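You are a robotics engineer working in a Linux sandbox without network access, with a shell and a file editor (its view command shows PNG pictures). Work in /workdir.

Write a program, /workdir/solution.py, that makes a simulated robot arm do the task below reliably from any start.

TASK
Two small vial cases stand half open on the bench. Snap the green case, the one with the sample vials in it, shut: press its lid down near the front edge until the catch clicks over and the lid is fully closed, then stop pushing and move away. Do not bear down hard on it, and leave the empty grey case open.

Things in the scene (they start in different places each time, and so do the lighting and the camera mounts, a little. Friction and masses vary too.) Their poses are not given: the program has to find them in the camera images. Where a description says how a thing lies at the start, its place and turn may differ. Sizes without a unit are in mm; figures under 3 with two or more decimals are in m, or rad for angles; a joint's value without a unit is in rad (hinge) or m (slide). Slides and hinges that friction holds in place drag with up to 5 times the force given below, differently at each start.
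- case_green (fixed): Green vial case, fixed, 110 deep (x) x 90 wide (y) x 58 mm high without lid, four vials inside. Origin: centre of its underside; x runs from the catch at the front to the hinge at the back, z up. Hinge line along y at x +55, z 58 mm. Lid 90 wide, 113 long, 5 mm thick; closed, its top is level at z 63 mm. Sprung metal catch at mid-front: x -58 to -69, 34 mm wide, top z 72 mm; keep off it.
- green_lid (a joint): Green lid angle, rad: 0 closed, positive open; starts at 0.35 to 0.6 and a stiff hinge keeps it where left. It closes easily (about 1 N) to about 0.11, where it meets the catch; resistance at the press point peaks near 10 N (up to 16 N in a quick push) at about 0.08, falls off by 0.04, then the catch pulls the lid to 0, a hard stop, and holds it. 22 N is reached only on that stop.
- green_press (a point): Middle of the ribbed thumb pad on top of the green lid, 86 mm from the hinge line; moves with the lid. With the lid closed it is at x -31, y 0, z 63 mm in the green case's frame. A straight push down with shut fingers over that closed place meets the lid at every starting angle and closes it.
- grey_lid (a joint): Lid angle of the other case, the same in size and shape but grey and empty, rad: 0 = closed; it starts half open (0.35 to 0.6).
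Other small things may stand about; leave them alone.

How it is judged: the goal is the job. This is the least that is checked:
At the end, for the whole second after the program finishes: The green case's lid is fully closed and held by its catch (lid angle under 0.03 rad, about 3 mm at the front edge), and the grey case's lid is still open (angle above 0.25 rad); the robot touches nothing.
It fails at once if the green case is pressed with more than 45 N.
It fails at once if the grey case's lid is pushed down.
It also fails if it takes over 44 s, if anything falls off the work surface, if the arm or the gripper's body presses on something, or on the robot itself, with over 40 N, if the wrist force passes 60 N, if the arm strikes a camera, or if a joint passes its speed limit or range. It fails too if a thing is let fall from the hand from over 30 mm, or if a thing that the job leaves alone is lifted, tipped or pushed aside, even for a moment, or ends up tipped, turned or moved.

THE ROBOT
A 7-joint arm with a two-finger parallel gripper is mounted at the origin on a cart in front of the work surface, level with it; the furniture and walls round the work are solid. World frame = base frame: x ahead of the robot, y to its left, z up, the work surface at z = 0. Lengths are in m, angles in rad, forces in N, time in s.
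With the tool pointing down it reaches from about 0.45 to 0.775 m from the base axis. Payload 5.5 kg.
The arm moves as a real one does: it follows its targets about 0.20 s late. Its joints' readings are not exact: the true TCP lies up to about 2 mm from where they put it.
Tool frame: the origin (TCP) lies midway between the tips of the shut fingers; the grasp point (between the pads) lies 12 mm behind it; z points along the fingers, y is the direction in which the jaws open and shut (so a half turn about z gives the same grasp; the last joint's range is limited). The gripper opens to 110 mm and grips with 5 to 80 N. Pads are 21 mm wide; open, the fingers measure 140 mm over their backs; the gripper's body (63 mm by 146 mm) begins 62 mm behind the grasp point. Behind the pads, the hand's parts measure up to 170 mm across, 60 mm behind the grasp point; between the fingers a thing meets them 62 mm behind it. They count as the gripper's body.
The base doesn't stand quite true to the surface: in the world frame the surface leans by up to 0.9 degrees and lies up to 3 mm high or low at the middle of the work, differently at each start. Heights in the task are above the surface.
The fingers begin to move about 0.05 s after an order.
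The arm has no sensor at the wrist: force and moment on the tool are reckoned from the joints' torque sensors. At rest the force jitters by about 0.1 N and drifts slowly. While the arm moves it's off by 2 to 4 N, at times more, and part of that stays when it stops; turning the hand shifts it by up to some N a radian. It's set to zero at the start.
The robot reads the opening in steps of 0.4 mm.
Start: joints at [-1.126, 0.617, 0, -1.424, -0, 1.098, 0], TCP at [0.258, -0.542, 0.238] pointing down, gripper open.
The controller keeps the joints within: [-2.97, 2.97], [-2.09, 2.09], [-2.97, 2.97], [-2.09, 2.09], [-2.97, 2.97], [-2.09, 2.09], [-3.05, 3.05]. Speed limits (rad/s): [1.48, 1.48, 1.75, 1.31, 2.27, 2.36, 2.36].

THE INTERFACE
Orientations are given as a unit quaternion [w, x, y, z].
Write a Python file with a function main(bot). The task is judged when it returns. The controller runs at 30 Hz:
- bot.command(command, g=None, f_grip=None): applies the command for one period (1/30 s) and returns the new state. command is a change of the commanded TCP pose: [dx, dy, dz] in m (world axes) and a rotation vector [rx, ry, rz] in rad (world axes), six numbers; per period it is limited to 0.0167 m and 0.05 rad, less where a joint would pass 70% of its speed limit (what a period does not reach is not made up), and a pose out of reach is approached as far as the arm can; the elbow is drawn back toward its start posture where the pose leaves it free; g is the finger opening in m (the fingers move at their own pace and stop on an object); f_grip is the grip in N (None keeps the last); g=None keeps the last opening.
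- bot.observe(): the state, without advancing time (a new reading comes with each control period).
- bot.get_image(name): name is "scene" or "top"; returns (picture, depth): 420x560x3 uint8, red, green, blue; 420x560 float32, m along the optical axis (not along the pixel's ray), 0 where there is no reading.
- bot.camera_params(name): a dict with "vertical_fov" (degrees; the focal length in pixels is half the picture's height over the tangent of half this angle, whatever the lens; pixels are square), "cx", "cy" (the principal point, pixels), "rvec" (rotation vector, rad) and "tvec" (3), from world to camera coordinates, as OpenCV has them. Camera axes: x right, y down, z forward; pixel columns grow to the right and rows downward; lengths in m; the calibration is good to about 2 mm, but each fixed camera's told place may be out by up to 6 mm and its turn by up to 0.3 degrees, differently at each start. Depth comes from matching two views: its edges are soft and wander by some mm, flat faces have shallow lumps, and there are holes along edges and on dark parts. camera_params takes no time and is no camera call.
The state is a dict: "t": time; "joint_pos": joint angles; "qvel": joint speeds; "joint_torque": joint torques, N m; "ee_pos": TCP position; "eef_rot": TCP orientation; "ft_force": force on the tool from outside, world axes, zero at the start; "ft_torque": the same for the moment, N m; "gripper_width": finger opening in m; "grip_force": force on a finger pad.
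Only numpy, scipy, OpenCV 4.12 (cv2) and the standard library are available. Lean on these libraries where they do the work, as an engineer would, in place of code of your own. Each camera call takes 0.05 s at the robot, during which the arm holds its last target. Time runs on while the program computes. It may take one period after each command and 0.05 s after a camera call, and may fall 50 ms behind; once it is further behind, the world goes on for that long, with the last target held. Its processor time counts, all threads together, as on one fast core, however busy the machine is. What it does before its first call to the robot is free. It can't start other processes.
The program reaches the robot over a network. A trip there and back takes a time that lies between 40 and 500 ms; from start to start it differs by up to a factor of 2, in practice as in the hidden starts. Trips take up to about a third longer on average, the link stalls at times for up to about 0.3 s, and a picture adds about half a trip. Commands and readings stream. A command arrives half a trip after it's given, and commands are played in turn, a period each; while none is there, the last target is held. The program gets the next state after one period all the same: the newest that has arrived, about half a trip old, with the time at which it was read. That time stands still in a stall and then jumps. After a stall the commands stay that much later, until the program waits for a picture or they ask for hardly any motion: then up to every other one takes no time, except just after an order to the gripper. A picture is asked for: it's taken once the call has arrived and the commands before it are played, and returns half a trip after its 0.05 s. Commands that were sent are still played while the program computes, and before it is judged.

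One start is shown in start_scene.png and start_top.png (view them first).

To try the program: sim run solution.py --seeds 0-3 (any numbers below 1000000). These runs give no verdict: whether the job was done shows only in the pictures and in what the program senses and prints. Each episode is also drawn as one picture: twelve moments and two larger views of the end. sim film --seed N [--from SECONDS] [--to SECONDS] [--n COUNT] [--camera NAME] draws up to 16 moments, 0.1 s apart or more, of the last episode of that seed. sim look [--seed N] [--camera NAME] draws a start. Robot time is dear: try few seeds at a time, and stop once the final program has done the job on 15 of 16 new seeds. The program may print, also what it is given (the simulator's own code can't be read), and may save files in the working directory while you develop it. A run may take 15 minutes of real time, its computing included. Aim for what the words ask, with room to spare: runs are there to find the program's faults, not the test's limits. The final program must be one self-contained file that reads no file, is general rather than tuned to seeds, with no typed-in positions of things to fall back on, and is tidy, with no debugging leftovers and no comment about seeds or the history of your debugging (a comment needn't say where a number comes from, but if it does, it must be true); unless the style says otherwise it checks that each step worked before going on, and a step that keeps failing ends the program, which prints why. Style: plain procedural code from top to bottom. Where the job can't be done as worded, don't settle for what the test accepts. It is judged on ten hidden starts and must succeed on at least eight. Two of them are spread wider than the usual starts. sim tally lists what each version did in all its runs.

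View /workdir/start_scene.png

View /workdir/start_top.png

```bash
cd /workdir; ls -la; sim --help; sim run --help; sim look --help; python3 -c "import matplotlib; print(1)"
```

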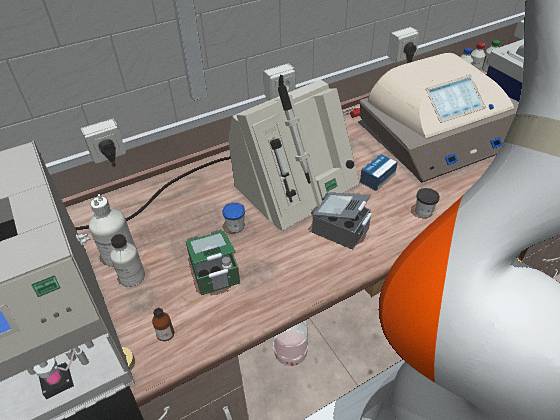

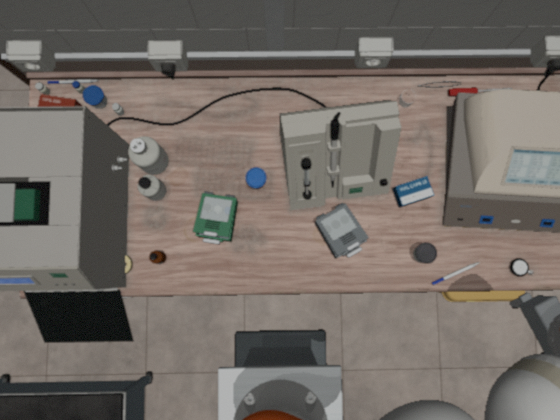

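```text
total 764
drwxr-xr-x  3 agent agent   4096 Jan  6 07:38 .
drwxr-xr-x 23 root  root    4096 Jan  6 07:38 ..
drwxr-xr-x  2 agent agent   4096 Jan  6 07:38 pics
-rw-r--r--  1 agent agent 444745 Jan  1  1970 start_scene.png
-rw-r--r--  1 agent agent 322168 Jan  1  1970 start_top.png
usage: sim [-h] {run,look,film,tally} ...

positional arguments:
  {run,look,film,tally}

options:
  -h, --help            show this help message and exit
usage: sim run [-h] [--seeds SEEDS] [--film] program

positional arguments:
  program

options:
  -h, --help     show this help message and exit
  --seeds SEEDS
  --film
usage: sim look [-h] [--seed SEED] [--camera CAMERA]

options:
  -h, --help       show this help message and exit
  --seed SEED
  --camera CAMERA
Traceback (most recent call last):
  File "<string>", line 1, in <module>
    import matplotlib; print(1)
    ^^^^^^^^^^^^^^^^^
ModuleNotFoundError: No module named 'matplotlib'
```

```bash
cd /workdir; mkdir -p data; cat > cap.py <<'E'
import numpy as np, pickle, time
def main(bot):
    d={'s':bot.observe()}
    for n in ('top','scene'):
        d[n]=[bot.get_image(n) for _ in range(2)]
        d[n+'_p']=bot.camera_params(n)
        print(d[n+'_p'],bot.observe()['t'])
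    print(d['s'])
    k=abs(d['top_p']['tvec'][0])
    pickle.dump(d,open('data/c_%d.pkl'%(time.time()*1000),'wb'))
E
sim run cap.py --seeds 0-7; ls data pics; nproc
```

```text
seed 0: ran (2.48 s)
  peaks (forces smoothed over 0.04 s; joint_speed as a share of its limit): {'wrist_N': 0.03, 'joint_speed': 0.0}
  printed:
    {'vertical_fov': 43.422748144124185, 'cx': 288.8518733158891, 'cy': 208.3013569962688, 'rvec': array([ 2.15813409, -2.15326007,  0.1239744 ]), 'tvec': array([-0.00438022,  0.56186438,  1.34134895])} 0.5083
    {'vertical_fov': 47.47675291892545, 'cx': 283.4402660000471, 'cy': 209.61452554130713, 'rvec': array([ 1.29563531, -2.25146755,  0.87973204]), 'tvec': array([0.22921115, 0.39968038, 0.80701461])} 1.1
    {'t': 0.0, 'joint_pos': array([-1.12601529e+00,  6.17291685e-01,  2.91889494e-05, -1.42439374e+00,
           -1.66510798e-07,  1.09825898e+00,  2.89051797e-05]), 'qvel': array([-0.00200009, -0.00073775, -0.00173629, -0.00069968,  0.00121428,
            0.00263595,  0.00040759]), 'joint_torque': array([-1.93431546e-01, -6.00155803e+01, -5.78815097e-01,  2.48587913e+01,
           -6.56958396e-01, -3.70371753e-02,  8.46144540e-03]), 'ee_pos': array([ 0.25818871, -0.54165337,  0.23751749]), 'eef_rot': array([ 7.01404261e-04,  5.33733985e-01,  8.45652029e-01, -4.32761880e-04]), 'ft_force': array([0., 0., 0.]), 'ft_torque': array([-0.00193676, -0.00125277, -0.0029132 ]), 'grip_force': 0.0, 'gripper_width': 0.110558}
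seed 1: ran (2.67 s)
  peaks (forces smoothed over 0.04 s; joint_speed as a share of its limit): {'wrist_N': 0.03, 'joint_speed': 0.0}
  printed:
    {'vertical_fov': 43.422748144124185, 'cx': 288.8518733158891, 'cy': 208.3013569962688, 'rvec': array([ 2.16055597, -2.20182104,  0.09968607]), 'tvec': array([-0.0103776 ,  0.52862615,  1.35385685])} 0.5917
    {'vertical_fov': 47.47675291892545, 'cx': 283.4402660000471, 'cy': 209.61452554130713, 'rvec': array([ 1.36476089, -2.21573104,  0.88953507]), 'tvec': array([0.25205719, 0.42455996, 0.79919743])} 1.275
    {'t': 0.0, 'joint_pos': array([-1.12599677e+00,  6.17308673e-01,  3.47436530e-06, -1.42441214e+00,
            5.07298276e-06,  1.09830770e+00, -7.72280582e-06]), 'qvel': array([-0.00161358, -0.00031515,  0.00220244,  0.00126278,  0.00130316,
            0.00148173,  0.00101746]), 'joint_torque': array([ 7.09864837e-01, -6.01089967e+01, -1.35915908e-01,  2.48204679e+01,
           -6.02456603e-01, -2.29202378e-02,  8.32174065e-03]), 'ee_pos': array([ 0.25817641, -0.54163214,  0.2375007 ]), 'eef_rot': array([ 6.63104978e-04,  5.33720551e-01,  8.45660548e-01, -4.14649645e-04]), 'ft_force': array([0., 0., 0.]), 'ft_torque': array([ 0.00287477, -0.00657735,  0.00194598]), 'grip_force': 0.0, 'gripper_width': 0.110558}
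seed 2: ran (2.57 s)
  peaks (forces smoothed over 0.04 s; joint_speed as a share of its limit): {'wrist_N': 0.05, 'joint_speed': 0.0}
  printed:
    {'vertical_fov': 43.422748144124185, 'cx': 288.8518733158891, 'cy': 208.3013569962688, 'rvec': array([ 2.11938702, -2.18451217,  0.11376077]), 'tvec': array([1.24295543e-03, 5.45767957e-01, 1.36446925e+00])} 0.55
    {'vertical_fov': 47.47675291892545, 'cx': 283.4402660000471, 'cy': 209.61452554130713, 'rvec': array([ 1.34340478, -2.22233833,  0.88447299]), 'tvec': array([0.2189463 , 0.40898593, 0.80990266])} 1.175
    {'t': 0.0, 'joint_pos': array([-1.12597199e+00,  6.17309258e-01,  1.54124131e-05, -1.42439555e+00,
           -1.46846797e-05,  1.09832266e+00,  4.55159267e-06]), 'qvel': array([ 0.00116831,  0.0006867 ,  0.00149138, -0.0015441 ,  0.00097487,
            0.00070928,  0.00035486]), 'joint_torque': array([-4.05265388e-01, -5.99924563e+01, -6.90855884e-01,  2.48674405e+01,
           -6.65146194e-01, -3.82181421e-02, -1.54365020e-03]), 'ee_pos': array([ 0.25819283, -0.54162809,  0.23750627]), 'eef_rot': array([ 6.60704054e-04,  5.33707355e-01,  8.45668875e-01, -4.19433126e-04]), 'ft_force': array([0., 0., 0.]), 'ft_torque': array([ 0.000724  ,  0.00377716, -0.00205719]), 'grip_force': 0.0, 'gripper_width': 0.110558}
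seed 3: ran (2.27 s)
  peaks (forces smoothed over 0.04 s; joint_speed as a share of its limit): {'wrist_N': 0.03, 'joint_speed': 0.0}
  printed:
    {'vertical_fov': 43.422748144124185, 'cx': 288.8518733158891, 'cy': 208.3013569962688, 'rvec': array([ 2.14231043, -2.17005691,  0.12066154]), 'tvec': array([-0.00884061,  0.5408775 ,  1.35658231])} 0.425
    {'vertical_fov': 47.47675291892545, 'cx': 283.4402660000471, 'cy': 209.61452554130713, 'rvec': array([ 1.38119872, -2.18728719,  0.90390594]), 'tvec': array([0.22624837, 0.41733532, 0.80212941])} 0.9083
    {'t': 0.0, 'joint_pos': array([-1.12598988e+00,  6.17305829e-01, -3.16319509e-06, -1.42439759e+00,
            2.99731404e-05,  1.09829793e+00,  1.02867531e-05]), 'qvel': array([ 1.01003486e-04,  1.22537468e-03, -3.38831763e-04, -1.30431601e-03,
            1.05688188e-04, -1.16293224e-03, -8.31994045e-05]), 'joint_torque': array([-9.04233008e-01, -6.03536891e+01, -9.41329045e-01,  2.46827380e+01,
           -6.87409442e-01,  5.18806818e-03,  1.02613950e-02]), 'ee_pos': array([ 0.25818671, -0.54163818,  0.23750761]), 'eef_rot': array([ 6.79489527e-04,  5.33732319e-01,  8.45653108e-01, -4.14138418e-04]), 'ft_force': array([0., 0., 0.]), 'ft_torque': array([-0.00191329, -0.00265981, -0.00406732]), 'grip_force': 0.0, 'gripper_width': 0.110558}
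seed 4: ran (2.38 s)
  peaks (forces smoothed over 0.04 s; joint_speed as a share of its limit): {'wrist_N': 0.04, 'joint_speed': 0.0}
  printed:
    {'vertical_fov': 43.422748144124185, 'cx': 288.8518733158891, 'cy': 208.3013569962688, 'rvec': array([ 2.13145127, -2.20137498,  0.13517667]), 'tvec': array([-0.00685178,  0.56652185,  1.3367419 ])} 0.4667
    {'vertical_fov': 47.47675291892545, 'cx': 283.4402660000471, 'cy': 209.61452554130713, 'rvec': array([ 1.35731959, -2.24203929,  0.89584167]), 'tvec': array([0.23892936, 0.42310481, 0.83078665])} 1.0167
    {'t': 0.0, 'joint_pos': array([-1.12599236e+00,  6.17309371e-01,  1.01153206e-05, -1.42438275e+00,
            9.02819018e-06,  1.09829667e+00, -2.95376889e-05]), 'qvel': array([-6.97113417e-04, -1.12256732e-03, -7.70180046e-04,  2.55308859e-04,
            9.01856849e-04,  1.08762071e-04, -3.87324491e-05]), 'joint_torque': array([ 5.60215728e-01, -6.02343416e+01, -2.25129920e-01,  2.47612504e+01,
           -6.19235777e-01, -2.84942204e-03, -3.67564411e-03]), 'ee_pos': array([ 0.25819025, -0.54164406,  0.23751078]), 'eef_rot': array([ 6.81865333e-04,  5.33707926e-01,  8.45668497e-01, -4.22139690e-04]), 'ft_force': array([0., 0., 0.]), 'ft_torque': array([ 0.00755471, -0.00542611,  0.00811289]), 'grip_force': 0.0, 'gripper_width': 0.110558}
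seed 5: ran (2.6 s)
  peaks (forces smoothed over 0.04 s; joint_speed as a share of its limit): {'wrist_N': 0.03, 'joint_speed': 0.0}
  printed:
    {'vertical_fov': 43.422748144124185, 'cx': 288.8518733158891, 'cy': 208.3013569962688, 'rvec': array([ 2.12785488, -2.17195218,  0.12812704]), 'tvec': array([-0.00776086,  0.55150615,  1.35846217])} 0.5667
    {'vertical_fov': 47.47675291892545, 'cx': 283.4402660000471, 'cy': 209.61452554130713, 'rvec': array([ 1.32438431, -2.19706099,  0.90685075]), 'tvec': array([0.2561945 , 0.42928424, 0.79146868])} 1.2083
    {'t': 0.0, 'joint_pos': array([-1.12598841e+00,  6.17289738e-01,  5.44218477e-06, -1.42442584e+00,
            1.25942139e-05,  1.09827354e+00, -3.52152820e-05]), 'qvel': array([-0.0011363 , -0.00153783,  0.0005766 ,  0.00044622,  0.00076482,
           -0.00217561, -0.00127224]), 'joint_torque': array([-3.03564085e-01, -5.98818598e+01, -6.32316598e-01,  2.49109853e+01,
           -6.67710895e-01, -5.25102889e-02,  1.22234299e-02]), 'ee_pos': array([ 0.25818607, -0.54163378,  0.23750719]), 'eef_rot': array([ 6.81854267e-04,  5.33706153e-01,  8.45669616e-01, -4.21856629e-04]), 'ft_force': array([0., 0., 0.]), 'ft_torque': array([-0.00063846,  0.00170895,  0.00273947]), 'grip_force': 0.0, 'gripper_width': 0.110558}
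seed 6: ran (2.65 s)
  peaks (forces smoothed over 0.04 s; joint_speed as a share of its limit): {'wrist_N': 0.03, 'joint_speed': 0.0}
  printed:
    {'vertical_fov': 43.422748144124185, 'cx': 288.8518733158891, 'cy': 208.3013569962688, 'rvec': array([ 2.19021225, -2.13934849,  0.10650347]), 'tvec': array([-0.03779789,  0.53962528,  1.37517587])} 0.5833
    {'vertical_fov': 47.47675291892545, 'cx': 283.4402660000471, 'cy': 209.61452554130713, 'rvec': array([ 1.31766386, -2.24514889,  0.8888728 ]), 'tvec': array([0.26157278, 0.42998333, 0.8235435 ])} 1.2583
    {'t': 0.0, 'joint_pos': array([-1.12601695e+00,  6.17286757e-01,  4.54485606e-06, -1.42440538e+00,
           -2.10848559e-05,  1.09831922e+00, -3.32795033e-06]), 'qvel': array([ 3.60328070e-04, -1.18773462e-03, -5.51513164e-04,  6.45538074e-05,
            8.87146032e-04, -6.95598684e-04,  2.72275673e-04]), 'joint_torque': array([ 5.33271873e-01, -6.00285702e+01, -2.29426671e-01,  2.48476918e+01,
           -6.28430402e-01, -2.91499606e-02,  1.88956344e-03]), 'ee_pos': array([ 0.25816116, -0.54164225,  0.23751626]), 'eef_rot': array([ 6.64302779e-04,  5.33725544e-01,  8.45657388e-01, -4.28823392e-04]), 'ft_force': array([0., 0., 0.]), 'ft_torque': array([0.00332365, 0.00120951, 0.00154153]), 'grip_force': 0.0, 'gripper_width': 0.110558}
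seed 7: ran (2.38 s)
  peaks (forces smoothed over 0.04 s; joint_speed as a share of its limit): {'wrist_N': 0.02, 'joint_speed': 0.0}
  printed:
    {'vertical_fov': 43.422748144124185, 'cx': 288.8518733158891, 'cy': 208.3013569962688, 'rvec': array([ 2.1544271 , -2.18722352,  0.1364154 ]), 'tvec': array([-0.03186715,  0.53841442,  1.33748454])} 0.4667
    {'vertical_fov': 47.47675291892545, 'cx': 283.4402660000471, 'cy': 209.61452554130713, 'rvec': array([ 1.3093163 , -2.19186609,  0.91754261]), 'tvec': array([0.2278673 , 0.42249039, 0.79193527])} 1.0167
    {'t': 0.0, 'joint_pos': array([-1.12601011e+00,  6.17309933e-01,  6.24522138e-07, -1.42443302e+00,
            9.11802542e-06,  1.09827939e+00, -4.25638000e-06]), 'qvel': array([-2.38174716e-05,  3.86297254e-04,  1.61969158e-03, -6.15817564e-04,
            6.67002412e-04,  1.19001902e-03, -9.50416296e-04]), 'joint_torque': array([-6.70289335e-01, -6.00078425e+01, -8.35151316e-01,  2.48733578e+01,
           -6.84291991e-01, -4.75917452e-02,  9.17128903e-03]), 'ee_pos': array([ 0.25816787, -0.54163418,  0.23749251]), 'eef_rot': array([ 6.66235002e-04,  5.33729418e-01,  8.45654948e-01, -4.15475718e-04]), 'ft_force': array([0., 0., 0.]), 'ft_torque': array([-0.00405709,  0.00271697,  0.00736045]), 'grip_force': 0.0, 'gripper_width': 0.110558}
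8 run
data:
c_1799221168852.pkl
c_1799221168957.pkl
c_1799221169055.pkl
c_1799221169087.pkl
c_1799221175293.pkl
c_1799221175317.pkl
c_1799221175530.pkl
c_1799221175814.pkl

pics:
4
```

```bash
cd /workdir; cat > v.py <<'E'
import numpy as np, cv2, pickle, glob
fs=sorted(glob.glob('data/c_*.pkl'))
D=[pickle.load(open(f,'rb')) for f in fs]
def cloud(d,p):
    f=210/np.tan(np.radians(p['vertical_fov'])/2)
    v,u=np.mgrid[:420,:560]
    P=np.dstack([(u-p['cx'])/f*d,(v-p['cy'])/f*d,d])
    R=cv2.Rodrigues(np.array(p['rvec']))[0]
    return (P-p['tvec'])@R
if __name__=='__main__':
  for n in ('top','scene'):
    ims=[d[n][0][0][...,::-1] for d in D]
    cv2.imwrite(f'pics/{n}.png',np.vstack([np.hstack(ims[:3]),np.hstack(ims[3:6]),np.hstack(ims[6:8]+ims[:1])]))
    p=D[0][n+'_p'];print(-cv2.Rodrigues(p['rvec'])[0].T@p['tvec'])
  rows=[]
  for d in D[:3]:
    r=[]
    for n in ('top','scene'):
        im,dp=d[n][0];P=cloud(dp,d[n+'_p'])
        g=(im[...,1]>1.4*im[...,0].astype(float))&(im[...,1]>1.1*im[...,2].astype(float))&(im[...,1]>35)&(P[...,2]<.13)&(dp>0)&(abs(P[...,1])<.35)&(P[...,0]<.7)
        v,u=np.median(np.argwhere(g),0).astype(int)
        h=cv2.applyColorMap(np.clip((P[...,2]+.01)/.15*255,0,255).astype('u1'),cv2.COLORMAP_TURBO);h[dp==0]=0
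        for a in (im[...,::-1],h): r.append(cv2.resize(a[v-45:v+45,u-45:u+45],None,fx=5,fy=5,interpolation=cv2.INTER_NEAREST))
    rows.append(np.hstack(r))
  cv2.imwrite('pics/z.png',np.vstack(rows))
E
python3 v.py
```

View /workdir/pics/top.png

View /workdir/pics/scene.png

View /workdir/pics/z.png

```text
[ 0.37517017 -0.0253338   1.41122207]
[-0.13968546  0.32515212  0.86228345]
```

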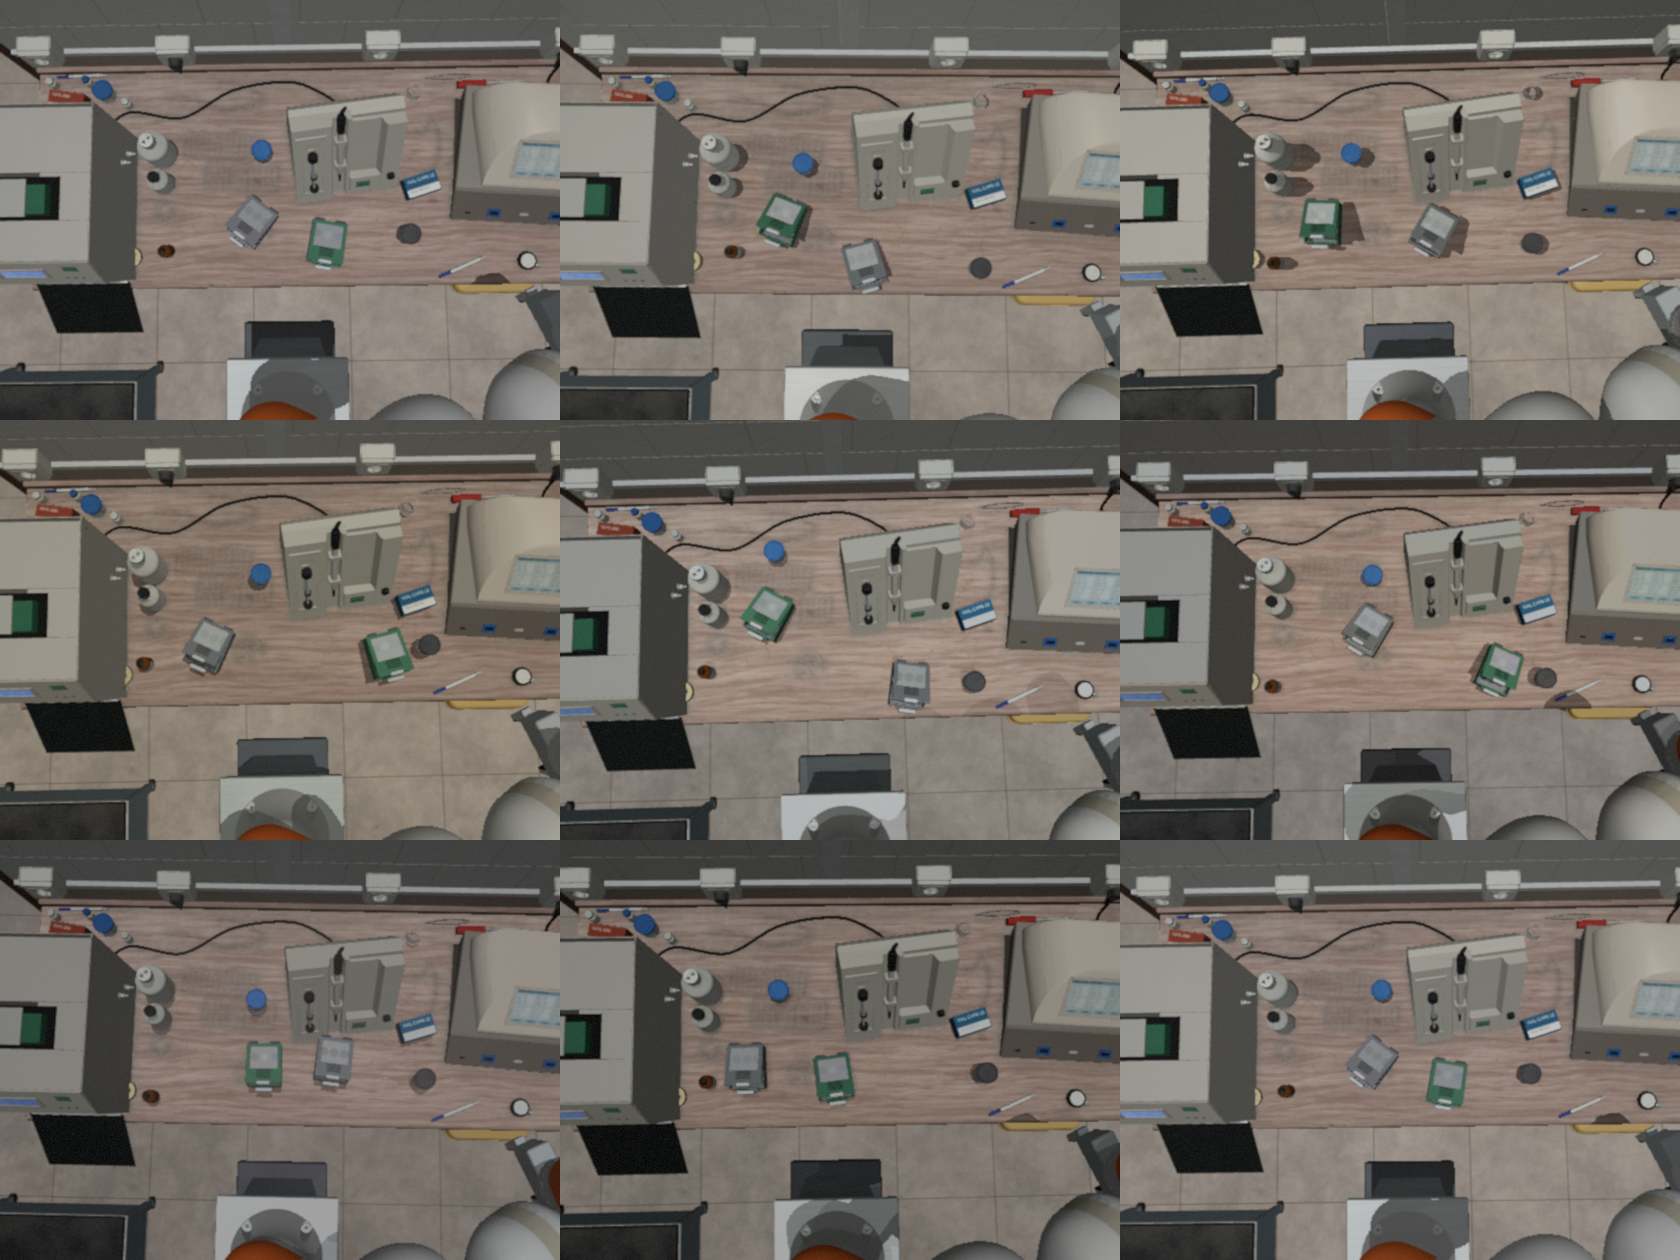

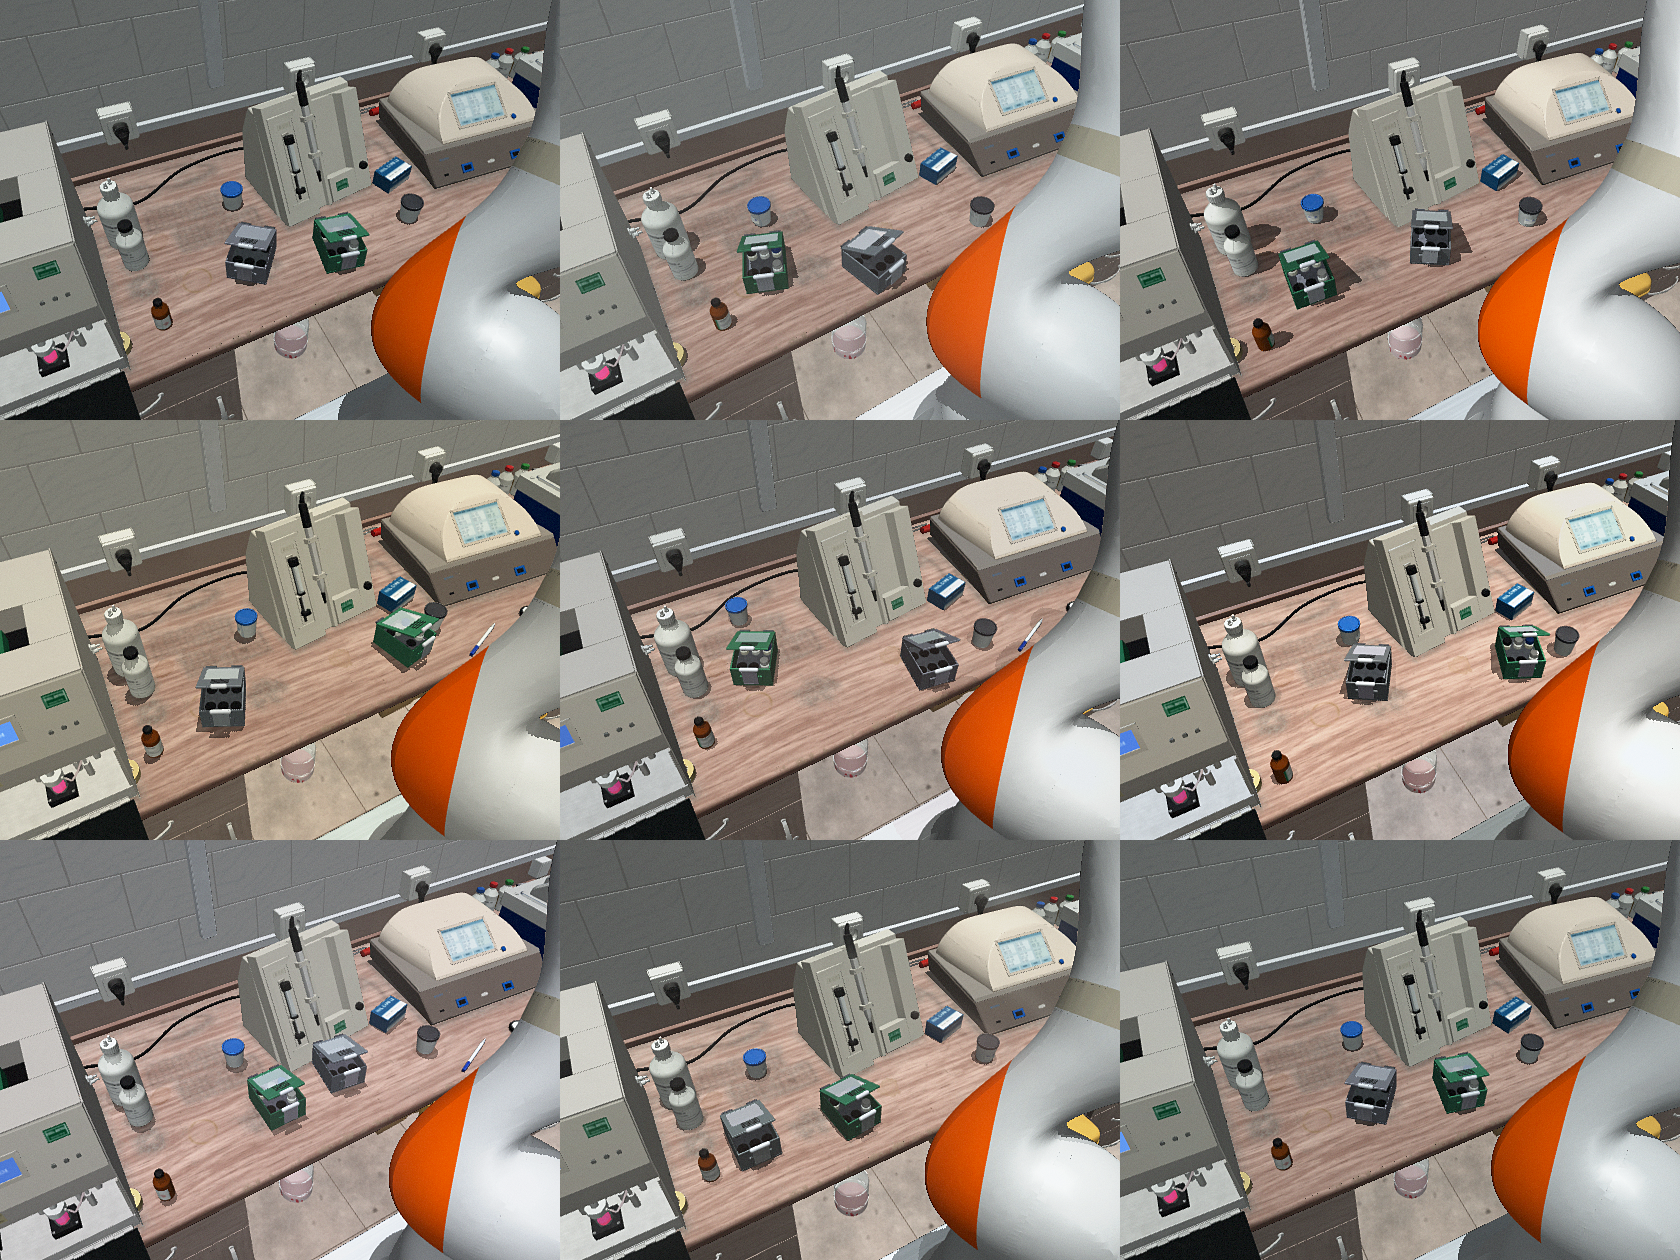

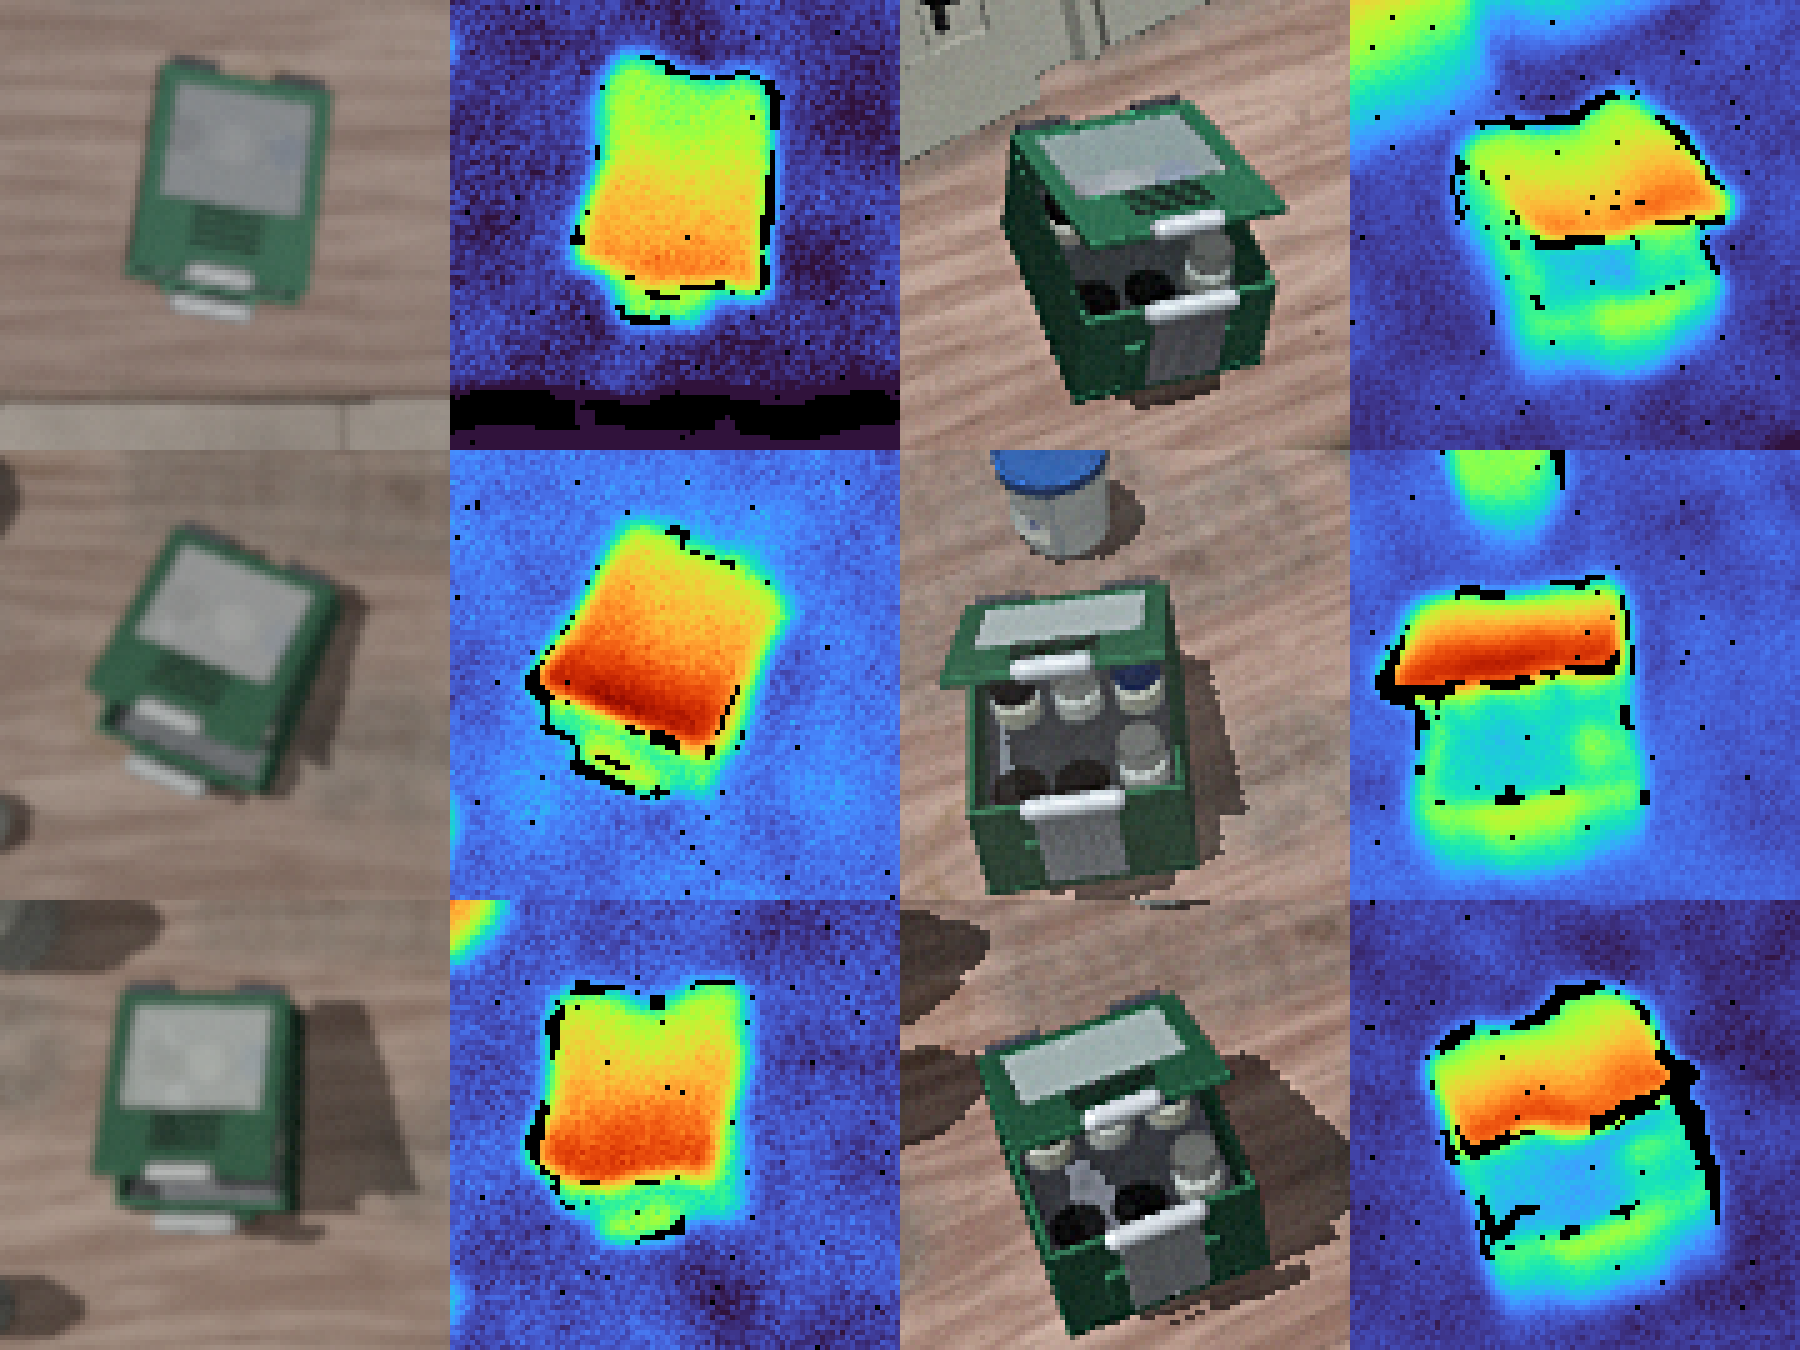

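```bash
cd /workdir; cat > solution.py <<'E'
"""Snap the green vial case shut.

The known shape of the case is fitted to its green outline in both cameras. The shut
fingers then follow the thumb pad down, creep through the catch while the force is
watched, and withdraw. A second look confirms that the lid is closed.
"""
import cv2
import numpy as np
from scipy.optimize import least_squares
from scipy.spatial.transform import Rotation

DT = 1 / 30
CAMERAS = ("top", "scene")

# The case, in its own frame (m, rad).
HALF_DEPTH, HALF_WIDTH, BODY_HEIGHT = 0.055, 0.045, 0.058
LID_LENGTH, LID_THICKNESS, PAD_RADIUS = 0.113, 0.005, 0.086
CATCH_ANGLE = 0.11

# Directions in the picture along which the extent of an outline is compared.
TURNS = np.linspace(0, 2 * np.pi, 48, endpoint=False)
DIRECTIONS = np.column_stack([np.cos(TURNS), np.sin(TURNS)])


class StepFailed(Exception):
    """A step did not work; the message says why."""


# ---------------------------------------------------------------- geometry

def lid_point(along, across, up, angle):
    """Case-frame place of a point of the lid, `along` from the hinge and `up` from its underside."""
    c, s = np.cos(angle), np.sin(angle)
    return [HALF_DEPTH - along * c + up * s, across, BODY_HEIGHT + along * s + up * c]


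def to_world(pose, points):
    """Case-frame points in the world; pose is x, y, z, yaw."""
    c, s = np.cos(pose[3]), np.sin(pose[3])
    return np.asarray(points) @ np.array([[c, s, 0], [-s, c, 0], [0, 0, 1]]) + pose[:3]


def pad_position(pose, angle):
    return to_world(pose, lid_point(PAD_RADIUS, 0, LID_THICKNESS, angle))


def case_corners(pose, angle):
    sides = (-HALF_WIDTH, HALF_WIDTH)
    body = [[x, y, z] for x in (-HALF_DEPTH, HALF_DEPTH) for y in sides for z in (0, BODY_HEIGHT)]
    lid = [lid_point(a, y, u, angle) for a in (0, LID_LENGTH) for y in sides for u in (0, LID_THICKNESS)]
    return to_world(pose, body + lid)


# ---------------------------------------------------------------- seeing

def take_view(bot, name):
    """One picture, as a world point per pixel (nan without depth) and a mask of green pixels."""
    picture, depth = bot.get_image(name)
    params = bot.camera_params(name)
    focal = depth.shape[0] / 2 / np.tan(np.radians(params["vertical_fov"]) / 2)
    centre = np.array([params["cx"], params["cy"]])
    rotation = cv2.Rodrigues(np.asarray(params["rvec"], float))[0]
    shift = np.asarray(params["tvec"], float)
    rows, columns = np.indices(depth.shape)
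    rays = np.dstack([(columns - centre[0]) / focal, (rows - centre[1]) / focal, np.ones(depth.shape)])
    points = (rays * np.where(depth > 0, depth, np.nan)[..., None] - shift) @ rotation
    red, green, blue = picture.astype(np.float32).transpose(2, 0, 1)
    is_green = (green > 1.2 * red + 4) & (green > 1.05 * blue + 2)
    return {"name": name, "focal": focal, "centre": centre, "rotation": rotation, "shift": shift,
            "points": points, "green": is_green}


def project(view, points):
    local = points @ view["rotation"].T + view["shift"]
    return view["focal"] * local[:, :2] / local[:, 2:] + view["centre"]


def green_patches(view, allowed):
    """Masks of the connected green patches that lie mostly in `allowed`, largest first."""
    count, labels = cv2.connectedComponents(view["green"].astype(np.uint8))
    sizes = np.bincount(labels.ravel(), minlength=count)
    inside = np.bincount(labels[allowed], minlength=count)
    return [labels == i for i in np.argsort(-inside) if i > 0 and inside[i] >= max(12, 0.5 * sizes[i])]


def rough_centre(top):
    """Middle of the largest green thing that is within reach and as high as a lid."""
    points = top["points"]
    reach = np.hypot(points[..., 0], points[..., 1])
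    patches = green_patches(top, (reach > 0.3) & (reach < 0.9) & (points[..., 2] > 0.02) & (points[..., 2] < 0.15))
    if not patches or patches[0].sum() < 200:
        raise StepFailed("no green case in the top picture")
    return np.nanmean(points[patches[0]], axis=0)[:2]


def green_outline(view, centre):
    """Extent in pixels, along each of DIRECTIONS, of the green thing standing at `centre`."""
    points = view["points"]
    near = (np.linalg.norm(points[..., :2] - centre, axis=2) < 0.10) & (points[..., 2] < 0.15)
    patches = green_patches(view, near)
    if not patches:
        raise StepFailed(f"no green case in the {view['name']} picture")
    pixels = cv2.findNonZero(np.any(patches, axis=0).astype(np.uint8))
    return (cv2.convexHull(pixels)[:, 0] @ DIRECTIONS.T).max(axis=0)


def outline_error(view, outline, pose, angle, offset):
    """Seen less modelled extent in pixels; offset is the camera's error: shift u, v and edge growth."""
    corners = project(view, case_corners(pose, angle)) + offset[:2]
    return outline - (corners @ DIRECTIONS.T).max(axis=0) - offset[2]


def find_case(views):
    """Pose of the green case, its lid angle and each camera's offset."""
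    centre = rough_centre(views[0])
    outlines = [green_outline(view, centre) for view in views]

    def residuals(p):
        offsets = p[5:].reshape(-1, 3)
        errors = [outline_error(v, o, p[:4], p[4], d) for v, o, d in zip(views, outlines, offsets)]
        priors = np.append(offsets / [3.0, 3.0, 0.5], p[2] / 0.005)
        return np.concatenate(errors + [priors])

    fits = [least_squares(residuals, [*centre, 0, yaw, 0.45] + [0] * 6, loss="soft_l1",
                          x_scale=[0.002] * 3 + [0.03] * 2 + [1] * 6, ftol=1e-3, max_nfev=25)
            for yaw in np.radians(np.arange(-180, 180, 45))]
    best = min(fits, key=lambda fit: fit.cost)
    #DBG
    print(np.round(sorted(f.cost for f in fits),1), np.round(best.x[:5],4), np.round(best.x[5:],1), np.abs(best.fun).mean())
    return best.x[:4], best.x[4], best.x[5:].reshape(-1, 3)
E
cat > t.py <<'E'
from v import *
import solution as S, time
class B:
    def __init__(s,d,k=0): s.d=d;s.k=k
    def get_image(s,n): return s.d[n][s.k]
    def camera_params(s,n): return s.d[n+'_p']
if __name__=='__main__':
  T=[]
  for d in D:
   for k in (1,0):
    t=time.time();vs=[S.take_view(B(d,k),n) for n in S.CAMERAS]
    pose,a,off=S.find_case(vs);print('   ',time.time()-t)
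   for v,o in zip(vs,off):
        c=S.project(v,S.case_corners(pose,a))+o[:2];u0,v0=(c.mean(0)-45).astype(int)
        im=d[v['name']][0][0][...,::-1].copy(); m=v['green']; im[m]=im[m]*.6+np.array([0,100,0])
        im=cv2.resize(im[v0:v0+90,u0:u0+90],None,fx=5,fy=5,interpolation=0)
        f=lambda c:((c-[u0,v0]+.5)*5).astype(np.int32)
        cv2.polylines(im,[cv2.convexHull(f(c))],1,(0,0,255))
        cv2.circle(im,f(S.project(v,S.pad_position(pose,a)[None])[0]+o[:2]),4,(0,255,255),-1)
        T.append(im)
  cv2.imwrite('pics/z.png',np.vstack([np.hstack(T[i:i+4]) for i in range(0,16,4)]))
  P=S.take_view(B(D[0]),'top')['points'];P2=S.take_view(B(D[0]),'scene')['points']
  P=np.vstack([P.reshape(-1,3)]);P=P[np.isfinite(P[:,2])]
  ys=np.arange(.6,-.75,-.05);print('    ',*['%3d'%round(y*100) for y in ys])
  for x in np.arange(.95,.15,-.05):
    print('%.2f'%x,*['%3d'%(100*max(P[(abs(P[:,0]-x)<.025)&(abs(P[:,1]-y)<.025),2],default=-.99)) for y in ys])
E
python3 t.py
```

View /workdir/pics/z.png

```text
[  7.1   7.1  23.7  23.8 107.6 108.4 123.6 123.8] [ 0.4506 -0.1084 -0.0034 -0.187   0.3688] [ 1.   1.1 -1.2 -1.4  0.4 -0.5] 0.2761857463825999
    0.1724390983581543
[  9.3   9.3  25.3  25.3 109.2 109.2 122.6 122.6] [ 4.5070e-01 -1.0820e-01 -4.1000e-03 -1.8780e-01  6.6573e+00] [ 1.2  1.1 -1.3 -1.1  0.4 -0.6] 0.32280586183070364
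    0.15369844436645508
[  9.5   9.5  21.7  22.1 120.3 120.3 136.8 137.9] [ 0.5293  0.1639 -0.0038 -0.3644  0.5795] [-2.1 -0.3 -1.4  0.2  1.2 -0.4] 0.32441283988847514
    0.12066197395324707
[  9.6   9.6  21.7  21.7 119.9 119.9 135.8 137.3] [ 0.5294  0.164  -0.0039 -0.3658  0.5781] [-2.  -0.3 -1.4  0.2  1.2 -0.4] 0.3279048510843114
    0.13183164596557617
[ 12.   12.   18.2  61.1 126.9 126.9 139.7 297.4] [ 0.5177  0.2108 -0.0053 -0.0479  0.5661] [-1.6  1.1 -1.7 -1.6  3.9 -0.5] 0.36985821223516135
    0.13481879234313965
[ 11.8  11.8  17.8  60.5 125.6 125.7 127.8 138.3] [ 0.5168  0.2112 -0.0052 -0.0474  0.5658] [-1.4  0.8 -1.7 -1.6  3.6 -0.5] 0.370259215429272
    0.13858985900878906
[ 18.9  60.6  60.7  66.2 109.8 109.8 114.3 114.5] [ 0.4616 -0.2692 -0.0019  0.2477  0.3643] [ 0.4  2.3 -1.6  1.5 -1.3 -0.9] 0.4642897285850128
    0.12676262855529785
[ 15.2  15.3  62.6  62.6 108.1 108.2 113.9 113.9] [ 0.4599 -0.269  -0.0021  0.2473  0.3685] [ 0.7  1.8 -1.5  1.2 -1.5 -0.9] 0.40900153170020537
    0.13001632690429688
[ 14.   14.   37.1  37.1 109.9 110.1 121.9 122.2] [ 0.6124  0.1823 -0.0025 -0.497   0.5093] [-0.3  1.5 -1.7 -0.3 -0.5 -0.8] 0.40400524661608045
    0.13692998886108398
[ 15.1  15.1  37.3  37.3 112.2 115.4 118.8 124.3] [ 0.6124  0.1821 -0.0024 -0.4939  0.5075] [-0.2  1.5 -1.7 -0.4 -0.5 -0.8] 0.40935563354443355
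    0.1310288906097412
[ 11.   56.6  56.7  56.7 118.6 120.5 125.3 125.3] [ 0.4409 -0.2512 -0.0026 -0.4366  0.615 ] [-0.2  1.8 -1.7 -0.7 -0.3 -0.7] 0.35358178475501983
    0.12011504173278809
[ 11.   11.   56.3  56.3 118.5 121.  125.3 125.3] [ 0.4409 -0.2512 -0.0026 -0.4364  0.6147] [-0.2  1.8 -1.8 -0.7 -0.3 -0.7] 0.3534128432172878
    0.12782645225524902
[ 15.5  15.5  27.7  27.7  90.9  91.2 107.8 108.1] [ 0.499   0.04   -0.001   0.0127  0.3598] [-0.   0.8 -2.3 -0.8 -0.9 -0.6] 0.44397806338469414
    0.1582193374633789
[ 15.8  15.8  27.7  27.8  91.9  92.3  96.1 106.5] [ 0.4989  0.04   -0.0015  0.0155  0.3565] [-0.   0.7 -2.3 -0.7 -1.  -0.6] 0.4599330562955515
    0.15135645866394043
[  9.2   9.2  41.   41.  113.2 113.2 129.1 138.2] [ 0.462  -0.0016 -0.0049  0.1281  0.4512] [-0.6  0.3 -1.4  0.5  1.5 -0.5] 0.31497412704870215
    0.15111923217773438
[  9.3   9.3  41.2  41.2 113.1 113.1 137.1 138.9] [ 0.4621 -0.0016 -0.0048  0.1282  0.4507] [-0.6  0.3 -1.4  0.5  1.6 -0.5] 0.3154986252994468
    0.14830803871154785
      60  55  50  45  40  35  30  25  20  15  10   5   0  -5 -10 -15 -20 -25 -30 -35 -40 -45 -50 -55 -60 -65 -70
0.95  38  38  38  38  37  37  37  37  36  37  36  36  39  37  36  36  36  35  35  35  35  35  34  34  34  28   9
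0.90  22  22   6   6   2   1  21  21  20   1   1   2  41   1   2   1  22  22  21   2   1   2   3   3   4  22  18
0.85   8   8   7   6   4   1   0   1   1   1   1   1   1   4   4   7   5   3   6   5   1   1  13  15  15  14  17
0.80  13  19  21  19   2   1   1   1   1   1   1   1   5  18  18  21  21  22  22   5   1   8  15  17  18  18  16
0.75  32  32  33  33  32  12  11   1   0   1   1   3  24  26  26  29  25  25  24  10   0   8  14  18  18  19 -99
0.70  34  34  34  34  34  18  18   1   1   0   5   6  26  27  29  30  24  24  24   4   1   9  14  18  19  19 -99
0.65  34  34  34  34  34  14  15   1   1   0   0   5  19  27  25  24  14  17  16   3   4   9  14  16  17  17  14
0.60  34  34  34  34  33  12  12   0   1   0   1   2   2  19  18  11   7   8   7   5   5   9  12  13  14  13  13
0.55  32  32  32  34  34   0   1   0   0   5   8   7   4   6   5   2   0   0   3   3   2   8   8   9   9   9   9
0.50  33  33  33  34  33   1   0   1   1  11  11   9   7   5   7   7   0   0   5   5   0   4   4   4   5   5   5
0.45  33  34  33  34  34   5   7   1   1   8  11  10   0   9   9   9   1   0   6   6   0   1   0   0   0   0   0
0.40  33  33  33  33  33   3   6   0   0   0   0   0   0  10  11  10   0   1   0   0   0   1   1   0   0   1   0
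0.35  27  27  27  28  27   0   0   0   0   0   0   0   0   0   1   0   0   0   0   0   0   1  37  38   0   0   0
0.30   0   0   0   0  -1 -28 -23 -75 -76 -76 -77 -76 -76 -36 -40 -46 -58 -76 -76 -68 -48 -76  45  39 -35 -12   1
0.25  -4  -5  -5  -4  -5 -79 -79 -79 -79 -79 -80 -80 -80 -80 -80 -80 -79 -79  64  66  67 -79  45  37  17   5 -78
0.20 -10 -10  -9  -9 -10 -80 -80 -80 -78 -71 -74 -72 -74 -71 -72  73  74  73  68  69  68 -80 -79  35 -80 -80 -12
```

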